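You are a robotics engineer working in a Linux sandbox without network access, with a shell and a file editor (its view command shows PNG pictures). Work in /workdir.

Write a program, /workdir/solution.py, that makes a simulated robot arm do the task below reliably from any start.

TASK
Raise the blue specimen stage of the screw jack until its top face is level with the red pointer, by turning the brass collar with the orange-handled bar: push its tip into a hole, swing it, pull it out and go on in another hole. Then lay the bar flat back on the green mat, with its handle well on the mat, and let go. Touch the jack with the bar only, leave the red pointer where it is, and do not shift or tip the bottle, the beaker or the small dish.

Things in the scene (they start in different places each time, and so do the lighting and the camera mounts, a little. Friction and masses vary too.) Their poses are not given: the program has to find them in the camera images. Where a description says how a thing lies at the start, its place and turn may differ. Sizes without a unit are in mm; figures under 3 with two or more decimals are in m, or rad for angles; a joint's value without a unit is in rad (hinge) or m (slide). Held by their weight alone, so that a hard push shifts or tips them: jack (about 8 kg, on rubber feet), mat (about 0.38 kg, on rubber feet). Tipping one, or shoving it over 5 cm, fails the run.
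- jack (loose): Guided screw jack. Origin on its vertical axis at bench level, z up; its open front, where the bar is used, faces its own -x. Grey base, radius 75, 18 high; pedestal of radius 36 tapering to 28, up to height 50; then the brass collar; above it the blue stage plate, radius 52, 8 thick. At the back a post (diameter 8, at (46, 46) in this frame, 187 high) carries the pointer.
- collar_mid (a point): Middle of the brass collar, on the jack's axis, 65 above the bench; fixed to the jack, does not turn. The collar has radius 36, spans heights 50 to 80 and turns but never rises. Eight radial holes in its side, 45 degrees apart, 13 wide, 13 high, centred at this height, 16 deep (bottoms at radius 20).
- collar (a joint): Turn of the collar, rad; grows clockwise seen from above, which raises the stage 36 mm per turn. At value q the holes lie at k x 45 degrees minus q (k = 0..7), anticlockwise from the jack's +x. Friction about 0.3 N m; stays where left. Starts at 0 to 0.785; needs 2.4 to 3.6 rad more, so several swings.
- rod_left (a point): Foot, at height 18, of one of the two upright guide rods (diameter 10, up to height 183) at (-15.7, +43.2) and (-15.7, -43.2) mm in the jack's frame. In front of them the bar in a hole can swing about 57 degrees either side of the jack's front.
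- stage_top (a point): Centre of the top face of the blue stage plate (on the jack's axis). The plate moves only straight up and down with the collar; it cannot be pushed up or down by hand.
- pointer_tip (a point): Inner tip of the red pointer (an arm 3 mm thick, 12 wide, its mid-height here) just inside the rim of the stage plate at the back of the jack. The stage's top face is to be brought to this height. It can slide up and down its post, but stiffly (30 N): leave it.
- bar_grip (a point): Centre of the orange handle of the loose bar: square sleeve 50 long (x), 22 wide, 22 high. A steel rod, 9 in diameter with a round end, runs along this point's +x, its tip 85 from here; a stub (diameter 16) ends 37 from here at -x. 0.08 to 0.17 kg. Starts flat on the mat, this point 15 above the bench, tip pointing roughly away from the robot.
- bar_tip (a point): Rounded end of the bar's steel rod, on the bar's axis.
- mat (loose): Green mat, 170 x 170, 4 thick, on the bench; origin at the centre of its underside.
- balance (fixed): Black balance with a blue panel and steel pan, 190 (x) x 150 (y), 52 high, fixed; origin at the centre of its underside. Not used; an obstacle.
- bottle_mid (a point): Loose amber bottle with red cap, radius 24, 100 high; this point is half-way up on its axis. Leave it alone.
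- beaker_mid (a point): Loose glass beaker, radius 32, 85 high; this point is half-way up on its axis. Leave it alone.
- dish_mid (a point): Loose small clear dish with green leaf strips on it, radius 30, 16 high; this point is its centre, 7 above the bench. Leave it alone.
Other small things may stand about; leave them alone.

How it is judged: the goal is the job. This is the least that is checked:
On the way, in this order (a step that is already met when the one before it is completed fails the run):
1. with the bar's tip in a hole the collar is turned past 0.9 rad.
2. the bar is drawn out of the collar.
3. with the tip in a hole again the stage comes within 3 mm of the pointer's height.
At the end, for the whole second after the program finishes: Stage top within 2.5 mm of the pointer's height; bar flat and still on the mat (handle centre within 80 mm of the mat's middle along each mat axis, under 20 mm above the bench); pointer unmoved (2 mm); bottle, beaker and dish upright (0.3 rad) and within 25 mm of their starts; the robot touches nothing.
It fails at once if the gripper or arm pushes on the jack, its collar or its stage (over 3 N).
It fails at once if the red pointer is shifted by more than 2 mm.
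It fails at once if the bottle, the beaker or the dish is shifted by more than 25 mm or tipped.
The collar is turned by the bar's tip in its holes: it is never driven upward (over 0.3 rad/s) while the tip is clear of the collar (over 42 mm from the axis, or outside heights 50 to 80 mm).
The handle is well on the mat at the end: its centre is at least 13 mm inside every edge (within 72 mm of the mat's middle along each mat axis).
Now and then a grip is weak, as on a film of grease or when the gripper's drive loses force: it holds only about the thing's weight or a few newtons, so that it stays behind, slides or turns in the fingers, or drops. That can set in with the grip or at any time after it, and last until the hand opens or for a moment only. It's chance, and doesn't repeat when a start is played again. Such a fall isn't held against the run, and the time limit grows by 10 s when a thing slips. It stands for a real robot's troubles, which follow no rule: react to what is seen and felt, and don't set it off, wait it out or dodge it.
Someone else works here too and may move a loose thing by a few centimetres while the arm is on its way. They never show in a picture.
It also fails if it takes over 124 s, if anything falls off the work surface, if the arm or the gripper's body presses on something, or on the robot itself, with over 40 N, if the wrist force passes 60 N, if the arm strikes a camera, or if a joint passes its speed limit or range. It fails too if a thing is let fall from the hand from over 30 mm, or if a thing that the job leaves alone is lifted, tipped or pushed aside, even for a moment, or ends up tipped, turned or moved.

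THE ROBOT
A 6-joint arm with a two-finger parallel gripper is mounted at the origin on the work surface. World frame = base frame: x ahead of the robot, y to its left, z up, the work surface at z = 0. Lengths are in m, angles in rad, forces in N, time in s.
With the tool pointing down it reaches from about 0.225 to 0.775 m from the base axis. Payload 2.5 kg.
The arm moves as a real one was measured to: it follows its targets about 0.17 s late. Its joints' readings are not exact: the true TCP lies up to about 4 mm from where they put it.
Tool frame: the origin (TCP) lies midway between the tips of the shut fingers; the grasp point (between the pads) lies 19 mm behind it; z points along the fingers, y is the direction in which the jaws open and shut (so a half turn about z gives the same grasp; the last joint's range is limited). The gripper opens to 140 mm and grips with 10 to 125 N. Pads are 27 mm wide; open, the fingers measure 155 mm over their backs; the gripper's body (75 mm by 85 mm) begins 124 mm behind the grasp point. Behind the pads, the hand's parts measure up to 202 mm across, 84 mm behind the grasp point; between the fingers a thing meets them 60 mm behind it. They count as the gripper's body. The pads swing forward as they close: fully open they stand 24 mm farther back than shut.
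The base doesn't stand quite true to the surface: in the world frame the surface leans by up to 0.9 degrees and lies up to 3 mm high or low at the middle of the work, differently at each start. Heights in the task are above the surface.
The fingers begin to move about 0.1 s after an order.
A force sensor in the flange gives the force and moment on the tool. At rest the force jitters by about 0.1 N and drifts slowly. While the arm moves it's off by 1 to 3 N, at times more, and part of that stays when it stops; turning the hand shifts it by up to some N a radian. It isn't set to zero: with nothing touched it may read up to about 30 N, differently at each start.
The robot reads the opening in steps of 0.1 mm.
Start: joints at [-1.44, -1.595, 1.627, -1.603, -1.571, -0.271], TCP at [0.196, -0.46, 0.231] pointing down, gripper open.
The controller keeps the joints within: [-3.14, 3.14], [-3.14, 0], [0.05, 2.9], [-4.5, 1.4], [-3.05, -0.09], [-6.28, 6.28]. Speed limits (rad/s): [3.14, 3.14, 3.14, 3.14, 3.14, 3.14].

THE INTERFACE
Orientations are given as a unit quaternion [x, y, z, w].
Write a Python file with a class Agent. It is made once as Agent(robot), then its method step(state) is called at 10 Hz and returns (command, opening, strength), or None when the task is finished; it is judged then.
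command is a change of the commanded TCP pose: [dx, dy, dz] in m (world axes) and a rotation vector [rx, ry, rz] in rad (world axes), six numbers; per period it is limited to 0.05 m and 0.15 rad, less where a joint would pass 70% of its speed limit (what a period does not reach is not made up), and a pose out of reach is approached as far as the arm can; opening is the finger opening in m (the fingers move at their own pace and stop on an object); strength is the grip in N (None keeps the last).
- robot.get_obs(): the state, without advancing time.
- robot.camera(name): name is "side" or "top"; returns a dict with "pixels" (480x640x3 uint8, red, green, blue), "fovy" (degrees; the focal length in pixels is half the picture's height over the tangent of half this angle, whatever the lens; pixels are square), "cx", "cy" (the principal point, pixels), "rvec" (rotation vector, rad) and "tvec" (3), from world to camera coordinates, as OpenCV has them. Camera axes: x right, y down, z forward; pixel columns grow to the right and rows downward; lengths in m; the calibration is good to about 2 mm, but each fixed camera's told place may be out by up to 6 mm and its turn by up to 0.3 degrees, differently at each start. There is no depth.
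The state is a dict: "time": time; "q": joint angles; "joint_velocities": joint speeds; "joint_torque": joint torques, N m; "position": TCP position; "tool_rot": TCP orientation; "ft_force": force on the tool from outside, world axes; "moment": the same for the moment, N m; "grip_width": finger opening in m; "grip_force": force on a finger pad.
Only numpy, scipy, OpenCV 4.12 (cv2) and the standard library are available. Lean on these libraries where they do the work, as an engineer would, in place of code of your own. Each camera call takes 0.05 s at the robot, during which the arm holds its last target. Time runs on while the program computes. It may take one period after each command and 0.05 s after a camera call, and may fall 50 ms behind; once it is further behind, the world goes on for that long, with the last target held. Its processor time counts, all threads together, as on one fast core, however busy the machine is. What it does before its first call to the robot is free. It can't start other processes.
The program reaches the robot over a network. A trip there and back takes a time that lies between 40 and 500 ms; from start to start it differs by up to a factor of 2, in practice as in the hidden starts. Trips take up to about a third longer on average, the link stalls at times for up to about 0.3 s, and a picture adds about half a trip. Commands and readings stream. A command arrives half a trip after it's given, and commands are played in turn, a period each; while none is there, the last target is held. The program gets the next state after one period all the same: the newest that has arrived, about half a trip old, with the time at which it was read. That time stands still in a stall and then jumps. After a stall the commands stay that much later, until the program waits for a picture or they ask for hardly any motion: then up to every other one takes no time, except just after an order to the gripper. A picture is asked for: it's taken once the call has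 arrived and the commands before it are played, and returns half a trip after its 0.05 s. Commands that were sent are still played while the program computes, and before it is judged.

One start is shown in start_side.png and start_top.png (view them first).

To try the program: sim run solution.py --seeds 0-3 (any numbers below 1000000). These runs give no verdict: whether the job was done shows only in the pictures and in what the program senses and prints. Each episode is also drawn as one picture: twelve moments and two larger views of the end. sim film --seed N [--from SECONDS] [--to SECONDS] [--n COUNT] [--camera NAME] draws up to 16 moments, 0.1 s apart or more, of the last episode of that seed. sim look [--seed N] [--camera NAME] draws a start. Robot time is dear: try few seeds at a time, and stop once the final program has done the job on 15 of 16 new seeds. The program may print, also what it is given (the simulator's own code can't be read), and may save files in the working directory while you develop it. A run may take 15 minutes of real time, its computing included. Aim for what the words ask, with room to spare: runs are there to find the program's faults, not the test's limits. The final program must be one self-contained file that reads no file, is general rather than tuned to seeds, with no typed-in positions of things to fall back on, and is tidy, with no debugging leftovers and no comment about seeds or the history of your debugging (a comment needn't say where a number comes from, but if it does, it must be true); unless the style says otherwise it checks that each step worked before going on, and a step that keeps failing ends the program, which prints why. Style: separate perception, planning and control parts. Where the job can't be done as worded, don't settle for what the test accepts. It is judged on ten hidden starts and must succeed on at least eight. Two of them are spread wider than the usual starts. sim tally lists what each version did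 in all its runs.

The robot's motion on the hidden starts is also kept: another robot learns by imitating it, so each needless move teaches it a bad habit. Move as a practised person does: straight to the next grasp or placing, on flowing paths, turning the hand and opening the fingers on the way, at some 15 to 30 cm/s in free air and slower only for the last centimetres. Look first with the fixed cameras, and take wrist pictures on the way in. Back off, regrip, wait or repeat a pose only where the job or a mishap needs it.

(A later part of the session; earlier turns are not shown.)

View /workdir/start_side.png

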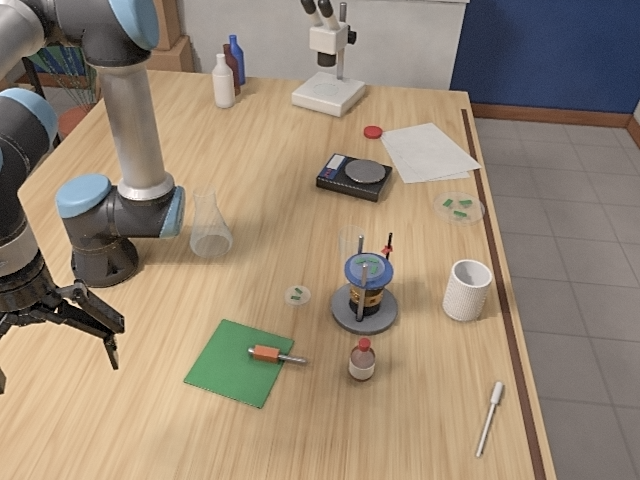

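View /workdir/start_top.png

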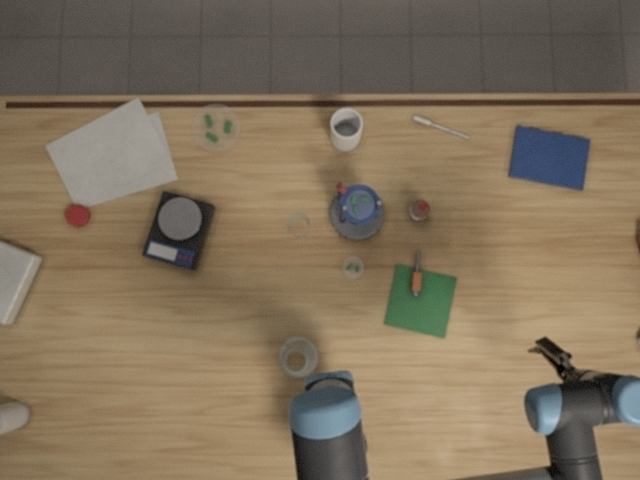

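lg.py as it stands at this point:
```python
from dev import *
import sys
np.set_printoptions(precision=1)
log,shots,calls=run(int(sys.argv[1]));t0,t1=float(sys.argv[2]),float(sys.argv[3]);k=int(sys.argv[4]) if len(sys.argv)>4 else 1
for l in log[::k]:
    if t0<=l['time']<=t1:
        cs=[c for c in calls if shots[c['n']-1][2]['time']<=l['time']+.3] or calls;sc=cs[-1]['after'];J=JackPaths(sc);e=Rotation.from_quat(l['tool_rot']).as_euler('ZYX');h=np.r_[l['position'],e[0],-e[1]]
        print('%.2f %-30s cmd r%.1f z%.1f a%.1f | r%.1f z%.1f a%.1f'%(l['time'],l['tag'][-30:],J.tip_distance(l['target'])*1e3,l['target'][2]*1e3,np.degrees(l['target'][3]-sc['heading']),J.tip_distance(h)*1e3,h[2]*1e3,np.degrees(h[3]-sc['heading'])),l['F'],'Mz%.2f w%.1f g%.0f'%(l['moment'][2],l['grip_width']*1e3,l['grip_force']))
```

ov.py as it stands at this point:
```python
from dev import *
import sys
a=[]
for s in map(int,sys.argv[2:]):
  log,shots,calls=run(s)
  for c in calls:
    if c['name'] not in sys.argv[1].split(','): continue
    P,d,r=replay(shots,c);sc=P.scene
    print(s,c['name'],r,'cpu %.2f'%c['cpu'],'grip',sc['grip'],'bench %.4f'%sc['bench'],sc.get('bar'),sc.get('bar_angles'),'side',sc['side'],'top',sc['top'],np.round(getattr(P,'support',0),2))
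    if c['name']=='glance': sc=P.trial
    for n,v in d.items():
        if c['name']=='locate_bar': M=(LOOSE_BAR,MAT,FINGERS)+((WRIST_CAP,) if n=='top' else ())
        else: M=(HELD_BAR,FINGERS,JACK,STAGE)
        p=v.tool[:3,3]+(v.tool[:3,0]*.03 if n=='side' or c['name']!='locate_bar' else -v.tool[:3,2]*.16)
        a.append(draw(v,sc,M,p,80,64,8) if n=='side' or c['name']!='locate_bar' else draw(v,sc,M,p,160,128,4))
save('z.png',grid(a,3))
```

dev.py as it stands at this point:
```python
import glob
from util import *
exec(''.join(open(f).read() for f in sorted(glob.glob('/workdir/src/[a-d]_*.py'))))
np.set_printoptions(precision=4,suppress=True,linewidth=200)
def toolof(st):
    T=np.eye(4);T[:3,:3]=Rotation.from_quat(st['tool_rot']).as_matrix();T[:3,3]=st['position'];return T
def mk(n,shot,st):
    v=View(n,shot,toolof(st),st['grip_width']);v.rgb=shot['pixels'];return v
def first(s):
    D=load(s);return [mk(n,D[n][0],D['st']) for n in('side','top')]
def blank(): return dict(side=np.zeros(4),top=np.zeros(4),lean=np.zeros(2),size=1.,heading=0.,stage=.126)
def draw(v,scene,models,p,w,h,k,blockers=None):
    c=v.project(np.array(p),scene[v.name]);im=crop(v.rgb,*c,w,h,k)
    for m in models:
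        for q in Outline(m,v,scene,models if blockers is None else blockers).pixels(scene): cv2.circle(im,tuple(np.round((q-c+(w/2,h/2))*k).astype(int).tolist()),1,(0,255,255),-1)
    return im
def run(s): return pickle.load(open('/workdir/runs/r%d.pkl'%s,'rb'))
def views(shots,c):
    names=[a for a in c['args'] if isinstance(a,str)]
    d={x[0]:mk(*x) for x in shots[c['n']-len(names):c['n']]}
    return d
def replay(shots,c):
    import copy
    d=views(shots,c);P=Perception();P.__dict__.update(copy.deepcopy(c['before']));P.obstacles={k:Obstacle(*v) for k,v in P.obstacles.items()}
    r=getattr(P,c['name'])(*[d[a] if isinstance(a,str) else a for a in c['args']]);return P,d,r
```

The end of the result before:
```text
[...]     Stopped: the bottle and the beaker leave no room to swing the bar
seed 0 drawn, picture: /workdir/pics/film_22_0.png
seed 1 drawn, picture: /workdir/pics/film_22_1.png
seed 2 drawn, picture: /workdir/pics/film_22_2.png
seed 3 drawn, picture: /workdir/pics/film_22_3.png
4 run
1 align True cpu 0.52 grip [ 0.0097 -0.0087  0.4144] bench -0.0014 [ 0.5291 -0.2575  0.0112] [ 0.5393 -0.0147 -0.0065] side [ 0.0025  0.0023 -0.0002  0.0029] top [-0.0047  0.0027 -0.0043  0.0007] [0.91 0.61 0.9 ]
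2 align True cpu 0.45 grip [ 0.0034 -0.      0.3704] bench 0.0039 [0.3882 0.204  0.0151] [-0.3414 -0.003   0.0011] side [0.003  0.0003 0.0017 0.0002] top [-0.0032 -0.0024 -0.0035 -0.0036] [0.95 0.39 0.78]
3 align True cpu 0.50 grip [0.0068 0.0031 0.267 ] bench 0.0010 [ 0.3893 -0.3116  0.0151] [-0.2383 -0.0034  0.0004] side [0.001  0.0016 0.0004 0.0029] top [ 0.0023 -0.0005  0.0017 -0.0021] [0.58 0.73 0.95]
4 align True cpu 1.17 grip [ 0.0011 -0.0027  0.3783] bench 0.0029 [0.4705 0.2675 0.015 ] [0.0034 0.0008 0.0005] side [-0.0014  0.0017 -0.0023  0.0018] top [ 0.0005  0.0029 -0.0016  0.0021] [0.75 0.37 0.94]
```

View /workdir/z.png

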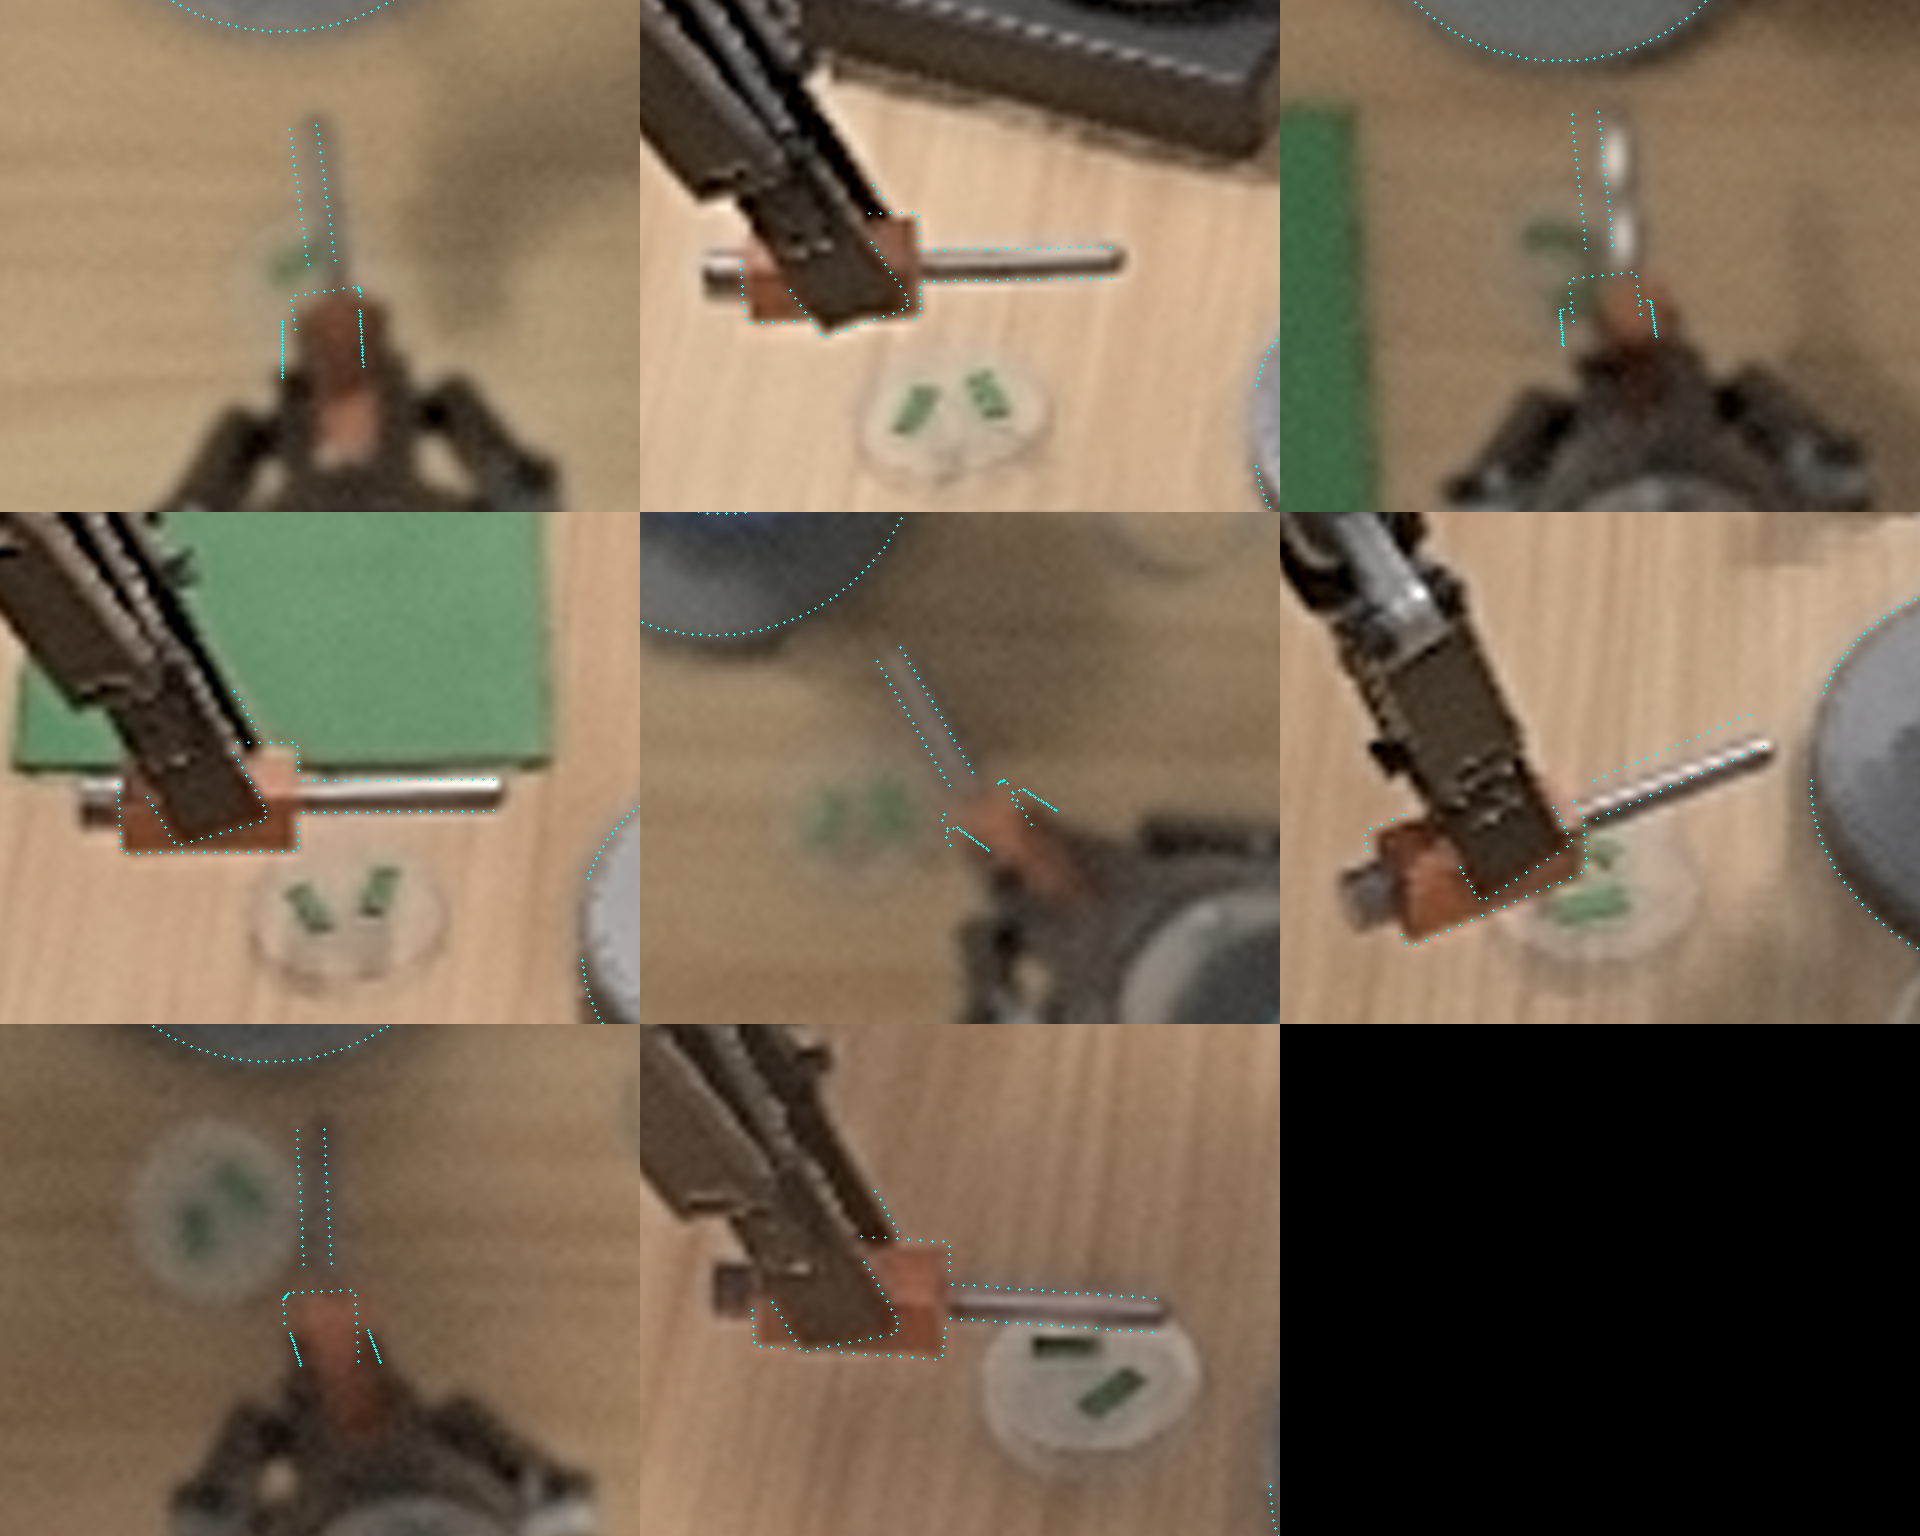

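```bash
cd /workdir; python3 lg.py 0 8 13 | cut -c1-22,36-; echo; python3 lg.py 1 7 11 2| cut -c1-22,36-; echo; python3 lg.py 2 12.5 16 2| cut -c1-22,36-; python3 ov.py locate_bar 0 1 2 3; cat > t16.py <<'E'
from dev import *
for s in(1,2,3):
    log,shots,calls=run(s)
    for c in calls[:3]:
        P,d,r=replay(shots,c);sc=P.scene;print(s,c['name'],sc['stage'],sc['pointer'],sc['heading'],sc['collar'],P.pointer_readings,{k:v.place for k,v in P.obstacles.items()})
E
python3 t16.py
```

View /workdir/z.png

```text
8.03 pick_up/follow    cmd r289.8 z70.5 a-33.6 | r290.5 z71.9 a-6.7 [ 0.8  2.7 -0.7] Mz0.08 w46.0 g0
8.14 pick_up/follow    cmd r289.7 z70.2 a-38.3 | r290.3 z71.6 a-12.3 [0.3 2.7 0.1] Mz0.09 w46.0 g0
8.23 pick_up/follow    cmd r289.6 z69.9 a-43.1 | r290.2 z71.4 a-16.6 [0.6 3.1 0.6] Mz0.09 w46.0 g0
8.34 pick_up/follow    cmd r289.4 z69.6 a-47.8 | r290.1 z71.1 a-21.7 [0.7 3.2 1.1] Mz0.09 w46.0 g0
8.45 pick_up/follow    cmd r289.3 z69.3 a-52.5 | r290.0 z70.8 a-26.9 [0.1 4.3 0.4] Mz0.10 w46.0 g0
8.53 pick_up/follow    cmd r289.2 z69.0 a-57.3 | r289.9 z70.5 a-30.8 [-0.1  5.4 -0.7] Mz0.11 w46.0 g0
8.64 pick_up/follow    cmd r289.1 z68.6 a-62.0 | r289.8 z70.2 a-36.0 [ 0.7  4.2 -0.2] Mz0.10 w46.0 g0
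8.73 pick_up/follow    cmd r289.0 z68.3 a-66.8 | r289.7 z70.0 a-40.3 [0.5 6.5 0.1] Mz0.11 w46.0 g0
8.85 pick_up/follow    cmd r288.9 z67.9 a-71.5 | r289.5 z69.6 a-45.9 [-0.7  5.5 -0.7] Mz0.10 w46.0 g0
8.91 pick_up/follow    cmd r288.8 z67.6 a-76.3 | r289.5 z69.4 a-48.6 [ 0.4  5.6 -0. ] Mz0.10 w46.0 g0
9.03 pick_up/follow    cmd r288.7 z67.2 a-81.0 | r289.3 z69.0 a-54.6 [0.3 5.9 0.7] Mz0.11 w46.0 g0
9.15 pick_up/follow    cmd r288.6 z66.8 a-85.8 | r289.2 z68.7 a-60.1 [-1.1  7.2  0. ] Mz0.11 w46.0 g0
9.24 pick_up/follow    cmd r288.5 z66.4 a-90.5 | r289.1 z68.4 a-64.5 [-1.5  6.7 -0.4] Mz0.11 w46.0 g0
9.32 pick_up/follow    cmd r288.4 z66.0 a-95.3 | r289.0 z68.1 a-68.4 [-2.   7.5 -0.3] Mz0.11 w46.0 g0
9.45 pick_up/follow    cmd r288.3 z65.5 a-100.0 | r288.9 z67.6 a-74.3 [-2.   7.2 -0. ] Mz0.10 w46.0 g0
9.53 pick_up/follow    cmd r288.3 z65.1 a-104.8 | r288.8 z67.3 a-77.9 [-2.3  7.7 -0.7] Mz0.10 w46.0 g0
9.64 pick_up/follow    cmd r288.2 z64.6 a-109.5 | r288.7 z66.9 a-83.4 [-1.6  8.8  0.1] Mz0.11 w46.0 g0
9.75 pick_up/follow    cmd r288.1 z64.0 a-114.3 | r288.6 z66.5 a-88.2 [-2.3  7.6 -0.4] Mz0.11 w46.0 g0
9.82 pick_up/follow    cmd r288.0 z63.4 a-119.0 | r288.5 z66.3 a-91.0 [-3.7  8.1 -0.3] Mz0.12 w46.0 g0
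9.95 pick_up/follow    cmd r287.9 z62.7 a-123.8 | r288.5 z65.7 a-97.0 [-3.8  7.5 -0.3] Mz0.11 w46.0 g0
10.04 pick_up/follow    cmd r287.8 z61.9 a-128.5 | r288.4 z65.3 a-101.3 [-4.8  6.9 -0.5] Mz0.10 w46.0 g0
10.15 pick_up/follow    cmd r287.7 z61.0 a-132.9 | r288.3 z64.8 a-106.4 [-5.6  7.7 -0.6] Mz0.12 w46.0 g0
10.23 pick_up/follow    cmd r287.6 z60.0 a-136.0 | r288.2 z64.3 a-110.4 [-4.8  6.9 -0.3] Mz0.11 w46.0 g0
10.33 pick_up/follow    cmd r287.5 z58.9 a-137.5 | r288.1 z63.8 a-115.1 [-5.7  7.8 -0.7] Mz0.12 w46.0 g0
10.45 pick_up/follow    cmd r287.3 z55.4 a-137.5 | r288.0 z63.0 a-120.7 [-6.3  6.5 -0.9] Mz0.10 w46.0 g0
10.53 pick_up/follow    cmd r286.9 z48.8 a-137.5 | r287.9 z62.5 a-124.2 [-5.6  7.3 -0. ] Mz0.10 w46.0 g0
10.63 pick_up/follow    cmd r286.5 z43.4 a-137.5 | r287.8 z61.6 a-129.1 [-6.6  8.6  0.1] Mz0.11 w46.0 g0
10.75 pick_up/follow    cmd r286.3 z39.0 a-137.5 | r287.6 z60.5 a-133.5 [-6.1  7.   0.2] Mz0.11 w46.0 g0
10.84 pick_up/follow    cmd r286.1 z35.4 a-137.5 | r287.4 z59.5 a-135.7 [-7.1  7.   0.1] Mz0.12 w46.0 g0
10.95 pick_up/follow    cmd r285.9 z32.6 a-137.5 | r287.2 z56.9 a-137.0 [-7.8  7.2 -0.3] Mz0.10 w46.0 g0
11.04 pick_up/follow    cmd r285.8 z30.3 a-137.5 | r287.0 z52.7 a-137.3 [-7.4  7.3  0.1] Mz0.08 w46.0 g0
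11.15 pick_up/follow    cmd r285.7 z28.5 a-137.5 | r286.7 z47.0 a-137.5 [-6.8  6.6 -0.9] Mz0.11 w46.0 g0
11.25 pick_up/follow    cmd r285.6 z27.0 a-137.5 | r286.4 z42.1 a-137.5 [-7.   6.7 -0.3] Mz0.10 w46.0 g0
11.35 pick_up/follow    cmd r285.6 z25.8 a-137.5 | r286.2 z38.0 a-137.5 [-6.8  6.3 -0.5] Mz0.09 w46.0 g0
11.43 pick_up/follow    cmd r285.5 z24.9 a-137.5 | r286.1 z35.2 a-137.5 [-7.7  6.6 -0.8] Mz0.10 w46.0 g0
11.54 pick_up/follow    cmd r285.5 z24.4 a-137.5 | r285.9 z32.2 a-137.5 [-7.6  6.9 -0.6] Mz0.11 w46.0 g0
11.62 pick_up/hold      cmd r285.5 z24.4 a-137.5 | r285.8 z30.4 a-137.5 [-7.1  6.6  0.5] Mz0.10 w46.0 g0
11.75 pick_up/hold      cmd r285.5 z24.4 a-137.5 | r285.7 z28.1 a-137.5 [-7.5  7.7 -0. ] Mz0.11 w46.0 g0
11.83 pick_up/hold      cmd r285.5 z24.4 a-137.5 | r285.6 z26.9 a-137.5 [-7.5  7.  -0.5] Mz0.12 w46.0 g0
11.95 pick_up/wait_for  cmd r285.5 z24.4 a-137.5 | r285.5 z25.6 a-137.5 [-8.4  7.4 -0.8] Mz0.11 w46.0 g0
12.04 pick_up/wait_for  cmd r285.5 z24.4 a-137.5 | r285.5 z24.9 a-137.5 [-7.6  7.2 -0.4] Mz0.10 w46.0 g0
12.15 pick_up/wait_for  cmd r285.5 z24.4 a-137.5 | r285.5 z24.5 a-137.5 [-8.8 11.1  0.2] Mz0.55 w25.7 g2
12.22 raise_stage/foll  cmd r285.5 z26.7 a-137.5 | r285.4 z25.0 a-137.5 [-7.4  6.3  6. ] Mz0.09 w15.6 g99
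12.33 raise_stage/foll  cmd r285.4 z33.8 a-137.5 | r285.4 z24.9 a-137.5 [-8.5  6.6  5. ] Mz0.04 w15.6 g99
12.44                   cmd r285.4 z33.8 a-137.5 | r285.5 z24.7 a-137.5 [-8.1  6.4  0.8] Mz0.14 w20.9 g17

7.06 pick_up/hold      cmd r276.4 z7.9 a39.9 | r277.2 z12.1 a39.9 [ 0.6 -0.2 -0.4] Mz-0.02 w46.0 g0
7.26 pick_up/wait_for  cmd r276.4 z7.9 a39.9 | r276.7 z9.4 a39.9 [-0.2  0.1 -0.3] Mz-0.00 w46.0 g0
7.49 pick_up/wait_for  cmd r276.4 z7.9 a39.9 | r276.6 z9.2 a40.0 [-0.9  0.7 18.9] Mz0.21 w23.9 g8
7.68 raise_stage/follo cmd r276.4 z17.5 a39.9 | r276.9 z9.7 a40.0 [-4.9  7.7 26.6] Mz0.83 w17.3 g106
7.89 raise_stage/follo cmd r275.8 z46.4 a39.8 | r276.9 z9.7 a40.0 [-4.9  7.7 26.5] Mz0.83 w17.3 g106
8.09 raise_stage/follo cmd r272.4 z91.3 a39.4 | r276.6 z10.6 a40.0 [ 0.4 -0.5 -0.7] Mz-0.11 w17.2 g98
8.29 raise_stage/follo cmd r264.1 z118.7 a38.3 | r276.2 z24.1 a39.9 [-0.3  0.5 -2.1] Mz-0.02 w17.2 g98
8.49 raise_stage/follo cmd r248.3 z129.7 a36.1 | r275.3 z56.8 a39.7 [ 1.4 -0.5 -3.5] Mz-0.04 w17.2 g98
8.67 raise_stage/follo cmd r229.0 z134.1 a33.5 | r271.7 z92.8 a39.2 [ 0.2  0.  -1.8] Mz-0.04 w17.2 g98
8.88 raise_stage/follo cmd r208.6 z135.0 a30.7 | r261.0 z119.8 a37.8 [ 0.3 -1.6 -2. ] Mz-0.06 w17.2 g98
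9.09 raise_stage/follo cmd r187.0 z131.4 a27.8 | r243.5 z131.2 a35.5 [-0.1 -0.7 -2.6] Mz-0.03 w17.2 g98
9.28 raise_stage/follo cmd r164.2 z122.2 a24.7 | r224.7 z135.3 a33.0 [ 1.  -0.2 -1.3] Mz-0.01 w17.2 g98
9.49 raise_stage/follo cmd r140.2 z107.7 a21.4 | r202.8 z135.4 a30.0 [ 0.2  0.3 -2.9] Mz-0.02 w17.2 g98
9.69 raise_stage/follo cmd r118.3 z90.8 a18.4 | r180.4 z130.3 a27.1 [ 1.4 -0.5 -1.1] Mz0.01 w17.2 g98
9.87 raise_stage/follo cmd r104.6 z78.8 a16.5 | r160.0 z121.0 a24.3 [ 0.6 -0.9 -1.5] Mz-0.01 w17.2 g98
10.08 raise_stage/foll  cmd r100.0 z74.5 a15.9 | r134.6 z104.1 a20.9 [ 1.9 -0.7 -1.8] Mz0.01 w17.2 g98
10.26 raise_stage/alig  cmd r100.0 z74.5 a15.9 | r117.5 z90.3 a18.5 [ 1.5 -0.5 -0.9] Mz0.01 w17.2 g98

12.56 raise_stage/inse  cmd r54.3 z72.8 a21.8 | r93.9 z78.7 a21.2 [-0.5  0.3 -0.1] Mz-0.01 w15.8 g98
12.74 raise_stage/inse  cmd r44.5 z72.8 a21.8 | r89.3 z78.0 a21.3 [-0.6  0.3 -0.2] Mz-0.01 w15.8 g98
12.94 raise_stage/inse  cmd r39.7 z72.8 a21.8 | r72.0 z75.3 a21.6 [-0.3 -0.2 -0.4] Mz-0.00 w15.8 g98
13.15 raise_stage/inse  cmd r37.4 z72.8 a21.8 | r54.4 z73.0 a21.8 [ 0.1 -0.3 -0.3] Mz-0.01 w15.8 g98
13.34 raise_stage/inse  cmd r36.0 z72.8 a21.8 | r45.1 z72.7 a21.8 [ 0.  -0.4 -1. ] Mz-0.01 w15.8 g98
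13.51 raise_stage/inse  cmd r34.6 z72.8 a21.8 | r40.7 z72.6 a21.8 [-0.6  0.2 -0.4] Mz-0.03 w15.8 g98
13.74 raise_stage/inse  cmd r34.0 z72.8 a21.8 | r37.6 z72.6 a21.8 [-0.1 -0.2 -1.5] Mz0.01 w15.8 g98
13.93 raise_stage/inse  cmd r33.3 z72.8 a21.8 | r36.2 z72.6 a21.8 [ 0.6  0.1 -1.2] Mz-0.01 w15.8 g98
14.14 raise_stage/inse  cmd r31.9 z72.8 a21.8 | r34.8 z72.6 a21.8 [ 0.3  0.2 -0.6] Mz-0.00 w15.8 g98
14.34 raise_stage/inse  cmd r31.1 z72.8 a21.8 | r34.2 z72.6 a21.8 [ 0.2  0.5 -1.5] Mz-0.00 w15.8 g98
14.53 raise_stage/inse  cmd r30.0 z72.8 a21.8 | r33.5 z72.6 a21.8 [-0.2  0.2 -1.4] Mz-0.01 w15.8 g98
14.76 raise_stage/inse  cmd r26.5 z72.8 a21.8 | r32.3 z72.4 a21.8 [-4.2 -0.6 -0.8] Mz-0.11 w15.8 g99
14.93 raise_stage/swin  cmd r25.0 z72.8 a21.2 | r32.0 z72.1 a21.8 [-6.4 -0.7 -1. ] Mz-0.19 w15.8 g99
15.16 raise_stage/swin  cmd r25.0 z72.8 a16.2 | r31.1 z71.4 a21.7 [-19.   -0.5   1.8] Mz-0.29 w15.8 g99
15.36                   cmd r25.0 z72.8 a11.8 | r29.9 z70.0 a21.7 [-42.4  -2.7   7.8] Mz-0.68 w15.9 g100
0 locate_bar True cpu 0.32 grip [ 0.003  -0.002   0.3491] bench 0.0003 [0.5293 0.2697 0.0258] [-2.6927 -0.0656 -0.0079] side [0.0005 0.0015 0.0006 0.0014] top [-0.0018 -0.0021 -0.0009  0.0001] [0.43 0.55 1.   0.76]
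1 locate_bar True cpu 0.22 grip [ 0.003  -0.002   0.3491] bench -0.0014 [ 0.5291 -0.2575  0.0112] [ 0.5393 -0.0147 -0.0065] side [0.0003 0.0008 0.0002 0.0005] top [-0.0041  0.0046 -0.0033  0.0036] [0.8  0.64 0.   0.61]
2 locate_bar True cpu 0.32 grip [ 0.003  -0.002   0.3491] bench 0.0039 [0.3882 0.204  0.0151] [-0.3414 -0.003   0.0011] side [ 0.0034 -0.0011  0.0029  0.001 ] top [-0.0022 -0.     -0.0022 -0.0038] [0.68 0.93 0.99 0.65 0.87 0.82]
3 locate_bar True cpu 0.35 grip [ 0.003  -0.002   0.3491] bench 0.0010 [ 0.3893 -0.3116  0.0151] [-0.2383 -0.0034  0.0004] side [-0.0012  0.0032  0.0025  0.    ] top [-0.0007  0.0002  0.0044  0.0006] [0.6  0.68 0.72 0.67 0.92 0.81]
1 survey 0.12758930874254426 0.13746551751446676 -0.1576351810448507 [0.5337 0.1024 0.0615] [np.float64(0.13746551751446676)] {'bottle': array([0.5387, 0.2794]), 'beaker': array([ 0.5057, -0.0596])}
1 locate_bar 0.12758930874254426 0.13746551751446676 -0.1576351810448507 [0.5337 0.1024 0.0615] [np.float64(0.13746551751446676)] {'bottle': array([0.5387, 0.2794]), 'beaker': array([ 0.5057, -0.0596])}
1 align 0.1293679551136125 0.13932453979480436 -0.2866028129537254 [0.5353 0.0981 0.0636] [np.float64(0.13746551751446676), np.float64(0.14118356207514196)] {'bottle': array([0.5403, 0.2751]), 'beaker': array([ 0.5043, -0.0639])}
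2 survey 0.12981875887936756 0.14716085281425256 -0.252914482974356 [0.5967 0.0564 0.0659] [np.float64(0.14716085281425256)] {'bottle': array([0.5927, 0.2274]), 'beaker': array([ 0.5597, -0.1116])}
2 locate_bar 0.12981875887936756 0.14716085281425256 -0.252914482974356 [0.5967 0.0564 0.0659] [np.float64(0.14716085281425256)] {'bottle': array([0.5927, 0.2274]), 'beaker': array([ 0.5597, -0.1116])}
2 align 0.12976175948622223 0.14717263222002017 -0.2504179378603729 [0.5902 0.0547 0.0728] [np.float64(0.14716085281425256), np.float64(0.14718441162578777)] {'bottle': array([0.5892, 0.2257]), 'beaker': array([ 0.5562, -0.1133])}
3 survey 0.12677899620433583 0.1454419862642438 0.0493832705102885 [ 0.6579 -0.0078  0.0655] [np.float64(0.1454419862642438)] {'bottle': array([0.6119, 0.1482]), 'beaker': array([ 0.6239, -0.1638])}
3 locate_bar 0.12677899620433583 0.1454419862642438 0.0493832705102885 [ 0.6579 -0.0078  0.0655] [np.float64(0.1454419862642438)] {'bottle': array([0.6119, 0.1482]), 'beaker': array([ 0.6239, -0.1638])}
3 align 0.1266285377465877 0.14533899239860548 0.049803099511906194 [ 0.6564 -0.006   0.0675] [np.float64(0.1454419862642438), np.float64(0.14523599853296715)] {'bottle': array([0.6104, 0.153 ]), 'beaker': array([ 0.5384, -0.057 ])}
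```

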